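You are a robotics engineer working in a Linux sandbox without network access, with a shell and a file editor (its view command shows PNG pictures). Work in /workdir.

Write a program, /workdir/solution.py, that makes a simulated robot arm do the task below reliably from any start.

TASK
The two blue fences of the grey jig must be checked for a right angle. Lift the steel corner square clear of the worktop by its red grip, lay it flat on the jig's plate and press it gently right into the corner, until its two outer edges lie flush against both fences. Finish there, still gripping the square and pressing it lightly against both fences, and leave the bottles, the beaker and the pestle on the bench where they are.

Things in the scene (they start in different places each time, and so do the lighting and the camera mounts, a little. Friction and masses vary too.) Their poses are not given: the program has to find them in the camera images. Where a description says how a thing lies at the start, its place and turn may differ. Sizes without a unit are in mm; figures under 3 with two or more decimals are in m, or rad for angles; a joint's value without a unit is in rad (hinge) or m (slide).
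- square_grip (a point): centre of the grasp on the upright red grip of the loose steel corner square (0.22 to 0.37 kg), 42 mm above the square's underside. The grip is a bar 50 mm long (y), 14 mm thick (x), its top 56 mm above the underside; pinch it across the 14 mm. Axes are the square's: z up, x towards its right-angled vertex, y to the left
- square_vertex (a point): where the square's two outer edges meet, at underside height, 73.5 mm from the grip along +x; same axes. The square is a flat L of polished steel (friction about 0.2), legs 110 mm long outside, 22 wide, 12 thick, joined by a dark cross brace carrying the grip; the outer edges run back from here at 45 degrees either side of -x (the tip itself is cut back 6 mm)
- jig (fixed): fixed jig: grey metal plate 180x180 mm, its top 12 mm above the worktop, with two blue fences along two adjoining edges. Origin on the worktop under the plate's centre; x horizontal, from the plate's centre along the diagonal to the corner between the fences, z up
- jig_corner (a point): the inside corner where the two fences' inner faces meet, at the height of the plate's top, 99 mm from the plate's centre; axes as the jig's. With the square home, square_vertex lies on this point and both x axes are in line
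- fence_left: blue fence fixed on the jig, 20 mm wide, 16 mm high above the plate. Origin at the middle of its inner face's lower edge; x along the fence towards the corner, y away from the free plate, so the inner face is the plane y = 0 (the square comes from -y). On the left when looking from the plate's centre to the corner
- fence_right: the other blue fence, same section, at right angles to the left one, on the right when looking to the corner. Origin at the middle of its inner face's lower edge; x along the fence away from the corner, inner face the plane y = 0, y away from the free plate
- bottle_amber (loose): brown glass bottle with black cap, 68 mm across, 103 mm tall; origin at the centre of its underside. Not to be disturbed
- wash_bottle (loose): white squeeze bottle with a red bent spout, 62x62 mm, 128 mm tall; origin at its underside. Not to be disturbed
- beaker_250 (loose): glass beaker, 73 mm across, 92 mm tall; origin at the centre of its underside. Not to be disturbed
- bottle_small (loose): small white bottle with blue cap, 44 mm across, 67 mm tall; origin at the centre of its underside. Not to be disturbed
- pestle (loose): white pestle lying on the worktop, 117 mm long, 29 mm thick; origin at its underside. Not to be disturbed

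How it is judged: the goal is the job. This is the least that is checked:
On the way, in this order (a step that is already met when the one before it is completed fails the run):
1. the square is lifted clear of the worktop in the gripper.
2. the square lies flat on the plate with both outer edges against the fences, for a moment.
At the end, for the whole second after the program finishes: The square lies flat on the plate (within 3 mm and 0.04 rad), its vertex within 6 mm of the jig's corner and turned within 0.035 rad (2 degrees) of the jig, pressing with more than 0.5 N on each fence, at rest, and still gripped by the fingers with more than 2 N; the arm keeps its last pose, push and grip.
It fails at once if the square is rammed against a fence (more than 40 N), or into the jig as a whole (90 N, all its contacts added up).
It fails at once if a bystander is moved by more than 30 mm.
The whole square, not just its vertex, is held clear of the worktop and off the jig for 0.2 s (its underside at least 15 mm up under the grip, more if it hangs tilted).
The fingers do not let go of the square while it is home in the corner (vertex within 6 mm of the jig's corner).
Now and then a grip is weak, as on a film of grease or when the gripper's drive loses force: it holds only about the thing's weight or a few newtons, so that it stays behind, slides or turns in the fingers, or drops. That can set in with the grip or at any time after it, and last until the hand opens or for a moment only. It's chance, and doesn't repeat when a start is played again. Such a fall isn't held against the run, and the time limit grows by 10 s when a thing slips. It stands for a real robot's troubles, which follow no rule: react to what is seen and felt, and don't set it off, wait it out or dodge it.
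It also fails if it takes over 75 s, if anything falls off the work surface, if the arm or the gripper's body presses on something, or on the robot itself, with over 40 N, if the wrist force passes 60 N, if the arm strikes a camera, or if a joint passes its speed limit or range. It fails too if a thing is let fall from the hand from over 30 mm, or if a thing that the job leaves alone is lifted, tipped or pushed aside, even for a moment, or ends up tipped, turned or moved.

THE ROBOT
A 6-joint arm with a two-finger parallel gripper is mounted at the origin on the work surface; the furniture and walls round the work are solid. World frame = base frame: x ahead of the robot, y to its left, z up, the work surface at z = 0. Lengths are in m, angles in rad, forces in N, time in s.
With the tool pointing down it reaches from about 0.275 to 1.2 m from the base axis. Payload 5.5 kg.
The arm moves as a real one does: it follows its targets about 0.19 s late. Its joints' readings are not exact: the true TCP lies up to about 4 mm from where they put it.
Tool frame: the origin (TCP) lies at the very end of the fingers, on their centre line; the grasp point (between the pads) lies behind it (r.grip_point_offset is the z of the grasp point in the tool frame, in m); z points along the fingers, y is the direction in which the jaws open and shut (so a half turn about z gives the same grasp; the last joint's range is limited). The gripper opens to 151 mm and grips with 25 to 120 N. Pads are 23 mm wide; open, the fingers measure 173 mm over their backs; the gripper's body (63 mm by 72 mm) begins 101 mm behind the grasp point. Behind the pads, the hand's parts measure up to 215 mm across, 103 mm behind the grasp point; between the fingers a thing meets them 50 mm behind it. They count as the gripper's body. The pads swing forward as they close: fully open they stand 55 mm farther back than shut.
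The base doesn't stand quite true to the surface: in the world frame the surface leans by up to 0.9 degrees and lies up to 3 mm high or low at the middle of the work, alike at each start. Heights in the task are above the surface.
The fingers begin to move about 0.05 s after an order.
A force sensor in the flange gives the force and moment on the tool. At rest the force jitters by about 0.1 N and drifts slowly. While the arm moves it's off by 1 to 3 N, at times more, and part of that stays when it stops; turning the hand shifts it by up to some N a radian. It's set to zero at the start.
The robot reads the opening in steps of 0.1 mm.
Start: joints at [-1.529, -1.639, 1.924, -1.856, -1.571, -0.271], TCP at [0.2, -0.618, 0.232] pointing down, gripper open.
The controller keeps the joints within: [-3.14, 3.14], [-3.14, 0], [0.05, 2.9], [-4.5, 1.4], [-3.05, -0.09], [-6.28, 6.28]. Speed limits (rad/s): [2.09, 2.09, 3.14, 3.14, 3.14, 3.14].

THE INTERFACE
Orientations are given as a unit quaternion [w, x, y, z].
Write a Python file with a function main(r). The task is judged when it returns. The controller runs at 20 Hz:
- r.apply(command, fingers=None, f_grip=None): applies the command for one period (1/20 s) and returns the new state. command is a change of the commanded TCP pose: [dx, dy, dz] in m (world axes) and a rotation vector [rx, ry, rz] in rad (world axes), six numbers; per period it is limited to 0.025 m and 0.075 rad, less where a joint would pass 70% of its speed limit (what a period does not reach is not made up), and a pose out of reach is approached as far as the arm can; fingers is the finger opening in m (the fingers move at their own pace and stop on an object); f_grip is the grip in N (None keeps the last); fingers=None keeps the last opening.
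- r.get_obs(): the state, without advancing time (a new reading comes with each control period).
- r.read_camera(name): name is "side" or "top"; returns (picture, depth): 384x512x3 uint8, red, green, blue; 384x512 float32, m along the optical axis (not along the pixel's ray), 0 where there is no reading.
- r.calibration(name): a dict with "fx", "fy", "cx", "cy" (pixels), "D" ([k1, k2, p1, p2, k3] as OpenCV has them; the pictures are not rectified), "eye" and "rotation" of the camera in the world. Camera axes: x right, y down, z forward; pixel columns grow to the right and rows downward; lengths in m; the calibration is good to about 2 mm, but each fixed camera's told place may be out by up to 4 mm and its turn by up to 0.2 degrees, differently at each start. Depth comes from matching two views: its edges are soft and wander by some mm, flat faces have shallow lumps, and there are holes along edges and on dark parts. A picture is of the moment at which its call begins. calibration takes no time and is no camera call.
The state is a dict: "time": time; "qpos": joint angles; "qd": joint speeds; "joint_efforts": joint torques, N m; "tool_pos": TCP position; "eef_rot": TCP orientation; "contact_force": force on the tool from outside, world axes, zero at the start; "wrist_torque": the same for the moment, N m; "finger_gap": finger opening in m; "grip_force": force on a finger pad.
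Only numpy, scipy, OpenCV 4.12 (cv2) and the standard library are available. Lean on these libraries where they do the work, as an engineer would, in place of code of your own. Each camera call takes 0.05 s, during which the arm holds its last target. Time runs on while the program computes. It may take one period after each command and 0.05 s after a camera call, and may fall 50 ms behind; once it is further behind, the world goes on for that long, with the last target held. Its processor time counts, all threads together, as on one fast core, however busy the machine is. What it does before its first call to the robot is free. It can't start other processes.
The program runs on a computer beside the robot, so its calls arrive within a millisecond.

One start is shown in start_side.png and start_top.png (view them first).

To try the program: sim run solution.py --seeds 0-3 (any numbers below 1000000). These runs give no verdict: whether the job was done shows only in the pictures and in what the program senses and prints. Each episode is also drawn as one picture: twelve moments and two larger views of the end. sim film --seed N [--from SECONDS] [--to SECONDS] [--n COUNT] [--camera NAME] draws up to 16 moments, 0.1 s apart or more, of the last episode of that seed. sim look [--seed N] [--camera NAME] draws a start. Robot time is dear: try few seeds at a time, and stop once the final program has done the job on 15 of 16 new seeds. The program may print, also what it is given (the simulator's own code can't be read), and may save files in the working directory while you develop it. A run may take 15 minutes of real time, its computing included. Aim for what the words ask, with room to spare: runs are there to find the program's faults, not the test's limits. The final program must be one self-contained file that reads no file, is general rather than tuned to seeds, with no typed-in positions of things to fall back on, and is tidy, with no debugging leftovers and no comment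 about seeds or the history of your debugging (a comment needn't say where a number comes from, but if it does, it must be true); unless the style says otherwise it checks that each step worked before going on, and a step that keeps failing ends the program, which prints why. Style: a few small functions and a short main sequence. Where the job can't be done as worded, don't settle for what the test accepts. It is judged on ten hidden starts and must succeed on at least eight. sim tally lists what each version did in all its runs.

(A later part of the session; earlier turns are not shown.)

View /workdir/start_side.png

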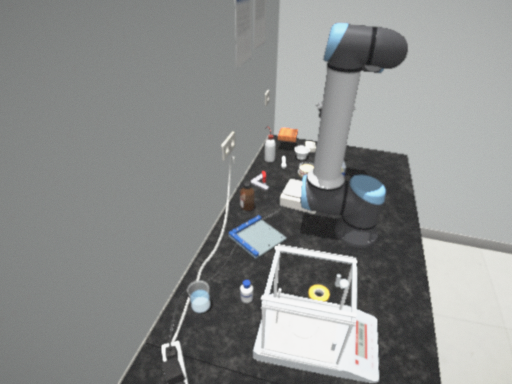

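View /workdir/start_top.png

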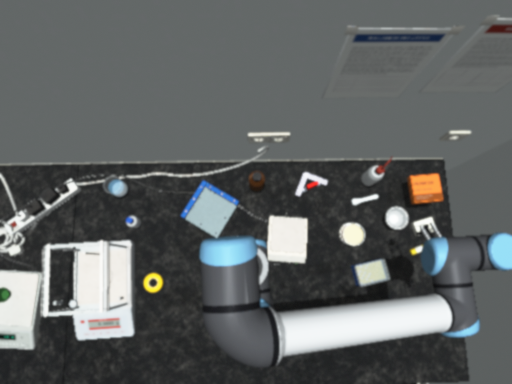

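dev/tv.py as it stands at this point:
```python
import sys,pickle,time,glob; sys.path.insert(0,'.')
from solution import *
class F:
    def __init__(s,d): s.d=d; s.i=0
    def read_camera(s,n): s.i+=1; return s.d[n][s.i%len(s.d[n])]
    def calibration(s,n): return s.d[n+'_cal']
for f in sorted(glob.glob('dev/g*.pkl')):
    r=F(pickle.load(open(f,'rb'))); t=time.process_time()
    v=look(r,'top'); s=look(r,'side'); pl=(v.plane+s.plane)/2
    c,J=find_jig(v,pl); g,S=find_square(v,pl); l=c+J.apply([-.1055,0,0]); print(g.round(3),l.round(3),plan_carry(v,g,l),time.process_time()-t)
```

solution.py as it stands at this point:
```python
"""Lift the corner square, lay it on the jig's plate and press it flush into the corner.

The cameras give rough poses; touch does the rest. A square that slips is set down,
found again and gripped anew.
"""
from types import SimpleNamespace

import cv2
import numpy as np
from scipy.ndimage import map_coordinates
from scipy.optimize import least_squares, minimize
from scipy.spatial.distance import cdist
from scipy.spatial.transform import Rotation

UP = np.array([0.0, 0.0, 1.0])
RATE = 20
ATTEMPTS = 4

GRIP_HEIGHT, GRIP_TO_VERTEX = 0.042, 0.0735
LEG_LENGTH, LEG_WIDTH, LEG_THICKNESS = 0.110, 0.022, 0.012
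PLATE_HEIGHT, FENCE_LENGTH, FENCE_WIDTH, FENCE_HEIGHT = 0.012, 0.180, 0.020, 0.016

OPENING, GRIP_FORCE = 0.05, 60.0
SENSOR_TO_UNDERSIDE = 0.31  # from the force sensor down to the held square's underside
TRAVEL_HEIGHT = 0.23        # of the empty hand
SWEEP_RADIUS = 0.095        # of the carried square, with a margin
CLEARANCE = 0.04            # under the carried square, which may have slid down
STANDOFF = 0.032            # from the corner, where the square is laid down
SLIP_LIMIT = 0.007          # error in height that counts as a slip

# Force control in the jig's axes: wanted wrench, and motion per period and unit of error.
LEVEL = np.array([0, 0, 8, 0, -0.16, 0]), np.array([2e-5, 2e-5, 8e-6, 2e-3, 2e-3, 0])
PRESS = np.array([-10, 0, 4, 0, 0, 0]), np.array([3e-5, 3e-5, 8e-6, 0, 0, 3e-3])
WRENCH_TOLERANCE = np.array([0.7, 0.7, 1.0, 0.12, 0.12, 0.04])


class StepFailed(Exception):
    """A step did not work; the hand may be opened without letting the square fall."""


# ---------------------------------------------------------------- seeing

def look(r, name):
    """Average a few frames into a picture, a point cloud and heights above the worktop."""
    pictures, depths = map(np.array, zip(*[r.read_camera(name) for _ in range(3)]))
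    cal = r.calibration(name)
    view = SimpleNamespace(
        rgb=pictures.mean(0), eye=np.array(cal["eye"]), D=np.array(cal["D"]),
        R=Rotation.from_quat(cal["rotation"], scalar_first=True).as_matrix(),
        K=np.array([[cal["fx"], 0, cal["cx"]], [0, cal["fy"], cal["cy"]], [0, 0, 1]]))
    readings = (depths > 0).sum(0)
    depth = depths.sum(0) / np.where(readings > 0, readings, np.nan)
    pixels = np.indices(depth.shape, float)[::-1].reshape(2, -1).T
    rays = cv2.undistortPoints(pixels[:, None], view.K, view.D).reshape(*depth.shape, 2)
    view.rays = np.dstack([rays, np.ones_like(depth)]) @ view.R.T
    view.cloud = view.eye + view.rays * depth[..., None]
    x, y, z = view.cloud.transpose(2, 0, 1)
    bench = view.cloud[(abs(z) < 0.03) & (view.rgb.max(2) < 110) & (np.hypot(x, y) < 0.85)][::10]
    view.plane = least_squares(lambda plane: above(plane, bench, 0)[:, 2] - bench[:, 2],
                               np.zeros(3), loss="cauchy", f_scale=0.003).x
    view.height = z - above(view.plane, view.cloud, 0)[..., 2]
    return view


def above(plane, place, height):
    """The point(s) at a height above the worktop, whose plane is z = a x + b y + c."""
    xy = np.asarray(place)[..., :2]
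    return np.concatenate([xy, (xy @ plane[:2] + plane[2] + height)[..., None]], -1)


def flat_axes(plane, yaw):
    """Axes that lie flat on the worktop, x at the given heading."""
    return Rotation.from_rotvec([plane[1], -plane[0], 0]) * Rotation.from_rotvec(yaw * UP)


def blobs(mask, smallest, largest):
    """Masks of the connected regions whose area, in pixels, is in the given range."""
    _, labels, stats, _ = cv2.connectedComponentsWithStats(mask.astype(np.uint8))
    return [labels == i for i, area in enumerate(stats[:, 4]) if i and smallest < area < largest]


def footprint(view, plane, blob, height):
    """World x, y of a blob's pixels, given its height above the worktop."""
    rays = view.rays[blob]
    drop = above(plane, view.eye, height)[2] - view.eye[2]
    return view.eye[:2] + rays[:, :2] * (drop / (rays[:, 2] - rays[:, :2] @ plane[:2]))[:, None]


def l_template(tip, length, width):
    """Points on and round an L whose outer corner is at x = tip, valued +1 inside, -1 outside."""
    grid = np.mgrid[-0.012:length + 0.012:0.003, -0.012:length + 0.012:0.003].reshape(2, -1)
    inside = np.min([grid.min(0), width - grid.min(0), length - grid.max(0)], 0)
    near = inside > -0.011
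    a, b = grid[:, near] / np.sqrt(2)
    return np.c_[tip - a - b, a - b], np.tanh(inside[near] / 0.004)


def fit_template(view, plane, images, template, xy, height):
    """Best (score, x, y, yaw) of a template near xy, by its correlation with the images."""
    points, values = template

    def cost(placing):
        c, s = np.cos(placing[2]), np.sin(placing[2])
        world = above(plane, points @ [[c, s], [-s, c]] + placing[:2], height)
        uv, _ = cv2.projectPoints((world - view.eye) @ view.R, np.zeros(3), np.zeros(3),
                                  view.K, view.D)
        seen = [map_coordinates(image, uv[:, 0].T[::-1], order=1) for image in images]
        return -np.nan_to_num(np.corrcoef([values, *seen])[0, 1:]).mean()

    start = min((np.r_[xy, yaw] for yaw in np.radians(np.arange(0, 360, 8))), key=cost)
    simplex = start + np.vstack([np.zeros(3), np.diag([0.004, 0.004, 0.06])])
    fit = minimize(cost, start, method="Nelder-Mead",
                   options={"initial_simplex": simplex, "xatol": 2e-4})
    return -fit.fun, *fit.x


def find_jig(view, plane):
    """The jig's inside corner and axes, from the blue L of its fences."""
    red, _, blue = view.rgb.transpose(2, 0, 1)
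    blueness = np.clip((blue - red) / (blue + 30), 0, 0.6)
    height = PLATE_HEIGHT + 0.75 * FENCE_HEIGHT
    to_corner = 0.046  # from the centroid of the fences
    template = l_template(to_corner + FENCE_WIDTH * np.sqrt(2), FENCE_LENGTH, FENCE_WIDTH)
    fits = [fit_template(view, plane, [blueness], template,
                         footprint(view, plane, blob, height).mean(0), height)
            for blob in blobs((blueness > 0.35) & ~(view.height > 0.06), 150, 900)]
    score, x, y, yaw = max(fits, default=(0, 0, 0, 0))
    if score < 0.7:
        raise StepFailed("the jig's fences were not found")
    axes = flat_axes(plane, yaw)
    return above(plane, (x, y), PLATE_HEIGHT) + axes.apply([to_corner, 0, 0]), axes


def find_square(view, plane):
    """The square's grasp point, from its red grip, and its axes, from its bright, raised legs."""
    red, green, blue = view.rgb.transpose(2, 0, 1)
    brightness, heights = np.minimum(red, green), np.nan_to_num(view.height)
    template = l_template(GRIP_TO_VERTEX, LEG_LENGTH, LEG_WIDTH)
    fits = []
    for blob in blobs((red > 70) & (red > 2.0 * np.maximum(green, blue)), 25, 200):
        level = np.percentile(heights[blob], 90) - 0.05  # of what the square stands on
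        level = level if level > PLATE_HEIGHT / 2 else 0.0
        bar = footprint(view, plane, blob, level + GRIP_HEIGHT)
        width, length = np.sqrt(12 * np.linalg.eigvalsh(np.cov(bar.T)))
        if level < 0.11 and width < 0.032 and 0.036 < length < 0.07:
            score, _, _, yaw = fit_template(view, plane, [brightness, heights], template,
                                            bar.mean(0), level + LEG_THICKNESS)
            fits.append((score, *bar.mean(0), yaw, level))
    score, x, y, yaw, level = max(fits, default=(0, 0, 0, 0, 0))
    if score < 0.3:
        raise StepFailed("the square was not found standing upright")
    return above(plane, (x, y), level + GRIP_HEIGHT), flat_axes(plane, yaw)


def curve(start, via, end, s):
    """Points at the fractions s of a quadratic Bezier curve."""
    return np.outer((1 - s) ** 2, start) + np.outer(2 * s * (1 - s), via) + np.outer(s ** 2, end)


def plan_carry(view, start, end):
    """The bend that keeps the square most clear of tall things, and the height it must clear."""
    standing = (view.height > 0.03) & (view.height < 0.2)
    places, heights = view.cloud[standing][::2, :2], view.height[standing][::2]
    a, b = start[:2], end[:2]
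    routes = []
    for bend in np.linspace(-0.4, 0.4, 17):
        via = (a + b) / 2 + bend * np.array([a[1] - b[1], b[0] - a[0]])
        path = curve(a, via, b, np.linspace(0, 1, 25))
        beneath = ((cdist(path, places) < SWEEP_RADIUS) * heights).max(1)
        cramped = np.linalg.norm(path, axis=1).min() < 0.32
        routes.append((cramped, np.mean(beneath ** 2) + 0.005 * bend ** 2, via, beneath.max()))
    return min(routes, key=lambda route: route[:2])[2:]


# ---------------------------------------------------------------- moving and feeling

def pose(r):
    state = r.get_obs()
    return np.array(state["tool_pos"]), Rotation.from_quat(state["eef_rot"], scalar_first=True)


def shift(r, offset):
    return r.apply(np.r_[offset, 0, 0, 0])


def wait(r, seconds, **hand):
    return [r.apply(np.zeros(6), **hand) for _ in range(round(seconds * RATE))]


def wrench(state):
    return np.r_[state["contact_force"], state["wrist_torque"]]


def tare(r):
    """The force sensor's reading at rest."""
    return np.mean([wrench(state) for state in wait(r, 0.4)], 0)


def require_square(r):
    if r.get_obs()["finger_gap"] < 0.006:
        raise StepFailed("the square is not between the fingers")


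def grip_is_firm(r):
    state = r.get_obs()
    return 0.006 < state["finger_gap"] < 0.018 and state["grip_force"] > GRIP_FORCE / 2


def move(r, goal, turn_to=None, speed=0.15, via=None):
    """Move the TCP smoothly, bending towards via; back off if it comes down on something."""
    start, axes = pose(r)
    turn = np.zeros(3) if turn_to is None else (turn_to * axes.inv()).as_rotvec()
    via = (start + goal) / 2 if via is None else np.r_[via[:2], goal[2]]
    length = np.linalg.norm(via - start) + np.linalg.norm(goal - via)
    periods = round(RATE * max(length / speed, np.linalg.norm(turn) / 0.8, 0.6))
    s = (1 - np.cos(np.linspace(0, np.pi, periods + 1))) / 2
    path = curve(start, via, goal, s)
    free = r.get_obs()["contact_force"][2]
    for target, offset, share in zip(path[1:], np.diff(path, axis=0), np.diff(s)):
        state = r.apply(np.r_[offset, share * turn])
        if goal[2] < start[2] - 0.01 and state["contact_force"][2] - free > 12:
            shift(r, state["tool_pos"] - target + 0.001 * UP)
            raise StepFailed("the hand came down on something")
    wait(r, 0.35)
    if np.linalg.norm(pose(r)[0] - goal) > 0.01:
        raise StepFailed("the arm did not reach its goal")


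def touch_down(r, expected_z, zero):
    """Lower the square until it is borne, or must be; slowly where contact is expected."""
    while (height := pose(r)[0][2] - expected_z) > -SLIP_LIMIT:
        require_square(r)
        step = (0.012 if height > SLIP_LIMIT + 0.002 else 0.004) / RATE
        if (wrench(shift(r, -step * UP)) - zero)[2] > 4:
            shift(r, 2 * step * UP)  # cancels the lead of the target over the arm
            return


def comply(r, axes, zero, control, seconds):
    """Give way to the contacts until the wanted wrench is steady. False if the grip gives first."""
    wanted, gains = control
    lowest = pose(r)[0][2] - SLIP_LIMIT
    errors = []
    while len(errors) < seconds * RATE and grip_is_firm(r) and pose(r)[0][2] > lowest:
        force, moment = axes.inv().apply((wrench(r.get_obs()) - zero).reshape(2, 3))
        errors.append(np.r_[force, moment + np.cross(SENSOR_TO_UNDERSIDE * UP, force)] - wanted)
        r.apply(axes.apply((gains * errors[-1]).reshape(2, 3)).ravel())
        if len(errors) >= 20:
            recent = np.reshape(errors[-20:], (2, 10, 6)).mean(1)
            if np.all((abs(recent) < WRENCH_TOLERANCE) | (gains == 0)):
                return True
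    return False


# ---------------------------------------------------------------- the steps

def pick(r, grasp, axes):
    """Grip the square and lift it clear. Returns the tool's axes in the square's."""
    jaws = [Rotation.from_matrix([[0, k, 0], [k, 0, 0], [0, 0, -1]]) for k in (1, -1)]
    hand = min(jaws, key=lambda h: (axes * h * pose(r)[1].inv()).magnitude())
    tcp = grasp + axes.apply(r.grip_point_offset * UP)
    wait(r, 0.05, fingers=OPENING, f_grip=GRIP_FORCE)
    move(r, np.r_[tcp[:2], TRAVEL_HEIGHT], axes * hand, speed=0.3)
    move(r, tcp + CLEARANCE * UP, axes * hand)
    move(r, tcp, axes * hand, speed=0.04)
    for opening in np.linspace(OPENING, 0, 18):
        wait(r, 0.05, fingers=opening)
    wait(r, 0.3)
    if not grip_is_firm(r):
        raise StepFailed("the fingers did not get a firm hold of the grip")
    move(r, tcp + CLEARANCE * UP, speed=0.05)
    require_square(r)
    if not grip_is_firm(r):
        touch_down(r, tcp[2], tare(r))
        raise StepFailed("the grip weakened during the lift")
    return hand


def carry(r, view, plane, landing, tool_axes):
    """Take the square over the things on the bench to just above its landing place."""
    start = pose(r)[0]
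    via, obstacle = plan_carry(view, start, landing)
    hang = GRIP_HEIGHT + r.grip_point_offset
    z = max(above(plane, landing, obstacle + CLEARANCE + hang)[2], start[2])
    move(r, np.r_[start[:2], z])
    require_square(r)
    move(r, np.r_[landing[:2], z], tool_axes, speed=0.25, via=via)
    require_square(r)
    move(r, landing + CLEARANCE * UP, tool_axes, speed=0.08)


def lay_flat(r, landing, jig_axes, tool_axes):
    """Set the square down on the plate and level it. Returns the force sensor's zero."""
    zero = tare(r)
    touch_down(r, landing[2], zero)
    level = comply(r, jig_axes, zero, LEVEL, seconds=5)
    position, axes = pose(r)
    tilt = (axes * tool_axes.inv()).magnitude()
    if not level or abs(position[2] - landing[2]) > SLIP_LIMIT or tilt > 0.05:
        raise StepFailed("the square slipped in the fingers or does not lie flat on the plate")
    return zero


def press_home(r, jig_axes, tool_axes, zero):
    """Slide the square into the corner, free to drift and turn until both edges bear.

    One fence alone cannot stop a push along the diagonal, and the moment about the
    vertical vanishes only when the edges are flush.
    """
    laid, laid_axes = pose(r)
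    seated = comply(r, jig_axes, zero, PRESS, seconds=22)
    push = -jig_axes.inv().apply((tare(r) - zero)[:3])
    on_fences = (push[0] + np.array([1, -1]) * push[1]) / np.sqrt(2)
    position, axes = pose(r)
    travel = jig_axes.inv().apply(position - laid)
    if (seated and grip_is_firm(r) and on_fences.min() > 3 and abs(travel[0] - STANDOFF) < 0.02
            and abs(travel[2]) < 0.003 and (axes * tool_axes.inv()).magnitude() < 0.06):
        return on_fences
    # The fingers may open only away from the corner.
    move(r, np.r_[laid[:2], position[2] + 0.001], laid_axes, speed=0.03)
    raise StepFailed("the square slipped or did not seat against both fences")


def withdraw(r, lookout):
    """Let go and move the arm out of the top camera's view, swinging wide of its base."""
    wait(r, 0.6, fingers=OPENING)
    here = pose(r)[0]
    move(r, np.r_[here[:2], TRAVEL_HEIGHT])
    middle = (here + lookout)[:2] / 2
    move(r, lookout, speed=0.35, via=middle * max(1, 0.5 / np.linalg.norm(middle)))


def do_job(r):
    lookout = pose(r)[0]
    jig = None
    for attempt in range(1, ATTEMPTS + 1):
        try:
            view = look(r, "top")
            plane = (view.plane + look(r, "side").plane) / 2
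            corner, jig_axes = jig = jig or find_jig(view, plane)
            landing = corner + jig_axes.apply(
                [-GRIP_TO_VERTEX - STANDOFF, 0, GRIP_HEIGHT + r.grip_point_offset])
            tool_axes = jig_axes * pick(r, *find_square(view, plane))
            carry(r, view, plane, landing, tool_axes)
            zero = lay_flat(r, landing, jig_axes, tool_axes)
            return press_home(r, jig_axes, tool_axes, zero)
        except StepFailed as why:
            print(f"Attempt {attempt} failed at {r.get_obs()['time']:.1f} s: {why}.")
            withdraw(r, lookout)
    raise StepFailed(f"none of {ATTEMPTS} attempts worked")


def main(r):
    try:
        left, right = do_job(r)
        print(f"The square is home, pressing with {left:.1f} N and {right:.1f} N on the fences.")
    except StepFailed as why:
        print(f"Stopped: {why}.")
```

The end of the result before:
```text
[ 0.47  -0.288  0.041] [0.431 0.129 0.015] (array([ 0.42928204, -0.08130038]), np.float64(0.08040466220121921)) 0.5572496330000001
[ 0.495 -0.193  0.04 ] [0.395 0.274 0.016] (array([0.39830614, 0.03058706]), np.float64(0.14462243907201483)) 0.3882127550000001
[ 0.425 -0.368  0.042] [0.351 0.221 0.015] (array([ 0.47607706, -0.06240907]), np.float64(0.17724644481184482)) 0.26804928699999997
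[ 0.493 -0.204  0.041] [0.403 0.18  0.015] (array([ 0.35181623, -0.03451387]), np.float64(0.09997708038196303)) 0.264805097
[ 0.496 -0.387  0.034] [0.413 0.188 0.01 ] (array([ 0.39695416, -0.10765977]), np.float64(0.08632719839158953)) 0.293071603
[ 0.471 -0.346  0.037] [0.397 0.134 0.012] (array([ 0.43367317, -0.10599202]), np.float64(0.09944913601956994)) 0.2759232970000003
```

```bash
cd /workdir; python3 - <<'E'
s=open('solution.py').read()
s=s.replace('''without letting the square fall."""
''','''without letting the square fall."""


class GiveUp(Exception):
    """The job cannot go on; the arm stays as it is."""
''')
s=s.replace('raise StepFailed("the arm did not reach its goal")','raise GiveUp("the arm did not reach its goal")')
s=s.replace('raise StepFailed(f"none of','raise GiveUp(f"none of')
s=s.replace('''    except StepFailed as why:
        print(f"Stopped''','''    except GiveUp as why:
        print(f"Stopped''')
s=s.replace('''    standing = (view.height > 0.03) & (view.height < 0.2)
''','''    arm = binary_dilation(view.height > 0.22, iterations=4)  # with its smeared edges
    standing = (view.height > 0.03) & ~arm
''').replace("import map_coordinates","import binary_dilation, map_coordinates")
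open('solution.py','w').write(s)
E
OMP_NUM_THREADS=1 python3 dev/tv.py; cat solution.py dev/wrap.py > dev/t.py; sim run dev/t.py --seeds 1-4
```

```text
[ 0.47  -0.288  0.041] [0.431 0.129 0.015] (array([ 0.42928204, -0.08130038]), np.float64(0.08162852238929674)) 0.541354347
[ 0.495 -0.193  0.04 ] [0.395 0.274 0.016] (array([0.25840753, 0.00064776]), np.float64(0.08145220113218646)) 0.3313557450000001
[ 0.425 -0.368  0.042] [0.351 0.221 0.015] (array([ 0.47607706, -0.06240907]), np.float64(0.08492105301645704)) 0.36520707899999993
[ 0.493 -0.204  0.041] [0.403 0.18  0.015] (array([ 0.33261592, -0.03898431]), np.float64(0.08287057233819237)) 0.33009997400000013
[ 0.496 -0.387  0.034] [0.413 0.188 0.01 ] (array([ 0.39695416, -0.10765977]), np.float64(0.08632719839158953)) 0.2911568280000001
[ 0.471 -0.346  0.037] [0.397 0.134 0.012] (array([ 0.43367317, -0.10599202]), np.float64(0.10050536787256778)) 0.2858376979999999
seed 1: ran (31.61 s, 0.41 s of it while the program computed)
  peaks (forces smoothed over 0.04 s; joint_speed as a share of its limit): {'wrist_N': 17.96, 'joint_speed': 0.4}
  printed:
    find_jig [0.5019 0.217  0.0144] 20.6
    find_square [ 0.4926 -0.2042  0.0409] 42.8
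    plan_carry [ 0.352 -0.034] 0.087
    touch_down None t=17.4 dur=4.7 pos [-31.5   0.2   0.1] tilt [ 0.0006 -0.0003] yaw -0.03 peak [1.8 0.9 9. ] grip 61.5 11.4
    comply True t=20.6 dur=3.2 pos [-31.5   0.2   0.1] tilt [-0.0054  0.0042] yaw -0.03 peak [2.2 1.4 9.7] grip 61.3 11.4
    comply True t=29.9 dur=9.3 pos [-1.3  2.1  0.7] tilt [-0.0088  0.0048] yaw 0.35 peak [12.4  2.9 16.1] grip 60.7 11.4
    The square is home, pressing with 7.8 N and 8.0 N on the fences.
    log 200374
seed 2: ran (32.77 s, 0.33 s of it while the program computed)
  peaks (forces smoothed over 0.04 s; joint_speed as a share of its limit): {'wrist_N': 21.62, 'joint_speed': 0.65}
  printed:
    find_jig [0.495  0.2398 0.0149] -18.7
    find_square [ 0.4949 -0.1926  0.0402] 103.1
    plan_carry [0.259 0.001] 0.082
    touch_down None t=18.5 dur=4.8 pos [-31.7   0.4  -0.8] tilt [0.0005 0.0004] yaw -0.06 peak [1.1 1.6 5.6] grip 60.7 11.5
    comply True t=20.6 dur=2.1 pos [-31.7   0.2  -0.8] tilt [-0.0059 -0.0175] yaw -0.07 peak [1.8 1.4 8. ] grip 61.2 11.5
    comply True t=31.1 dur=10.4 pos [-4.4 -8.9 -0.1] tilt [-0.009  -0.0186] yaw 0.39 peak [14.8  4.2 18.9] grip 61.0 11.5
    The square is home, pressing with 7.2 N and 6.4 N on the fences.
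    log 185106
seed 3: ran (31.17 s, 0.38 s of it while the program computed)
  peaks (forces smoothed over 0.04 s; joint_speed as a share of its limit): {'wrist_N': 20.91, 'joint_speed': 0.37}
  printed:
    find_jig [0.4558 0.2288 0.0142] 4.1
    find_square [ 0.4247 -0.3683  0.0415] 25.3
    plan_carry [ 0.476 -0.062] 0.084
    touch_down None t=16.9 dur=4.2 pos [-31.8   0.3   2.1] tilt [ 0.0006 -0.    ] yaw -0.02 peak [2.5 0.8 9.1] grip 61.5 11.3
    comply True t=19.8 dur=2.9 pos [-31.8   0.2   2.1] tilt [-0.0126 -0.0049] yaw -0.02 peak [ 2.4  0.9 10. ] grip 61.4 11.3
    comply True t=29.5 dur=9.7 pos [-1.9  0.3  3. ] tilt [-0.0161 -0.0046] yaw 0.02 peak [16.2  4.5 18.4] grip 61.4 11.3
    The square is home, pressing with 9.3 N and 8.6 N on the fences.
    log 200551
seed 4: ran (31.82 s, 0.37 s of it while the program computed)
  peaks (forces smoothed over 0.04 s; joint_speed as a share of its limit): {'wrist_N': 14.54, 'joint_speed': 0.49}
  printed:
    find_jig [0.4964 0.0995 0.0103] -19.2
    find_square [ 0.4707 -0.3463  0.0364] 40.9
    plan_carry [ 0.434 -0.106] 0.1
    touch_down None t=17.6 dur=4.8 pos [-31.9   0.4  -0.6] tilt [0.0005 0.0001] yaw -0.06 peak [1.9 1.3 8.5] grip 61.1 11.8
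    comply True t=19.8 dur=2.2 pos [-31.9   0.4  -0.6] tilt [-0.0076  0.0028] yaw -0.06 peak [1.7 1.4 9.3] grip 61.1 11.8
    comply True t=30.1 dur=10.3 pos [1.4 3.9 0.2] tilt [-0.0108  0.0024] yaw 0.23 peak [11.7  3.2 12.4] grip 60.3 11.8
    The square is home, pressing with 6.6 N and 7.1 N on the fences.
    log 202134
seed 1 drawn, picture: /workdir/pics/film_11_1.png
seed 2 drawn, picture: /workdir/pics/film_11_2.png
seed 3 drawn, picture: /workdir/pics/film_11_3.png
seed 4 drawn, picture: /workdir/pics/film_11_4.png
4 run
```

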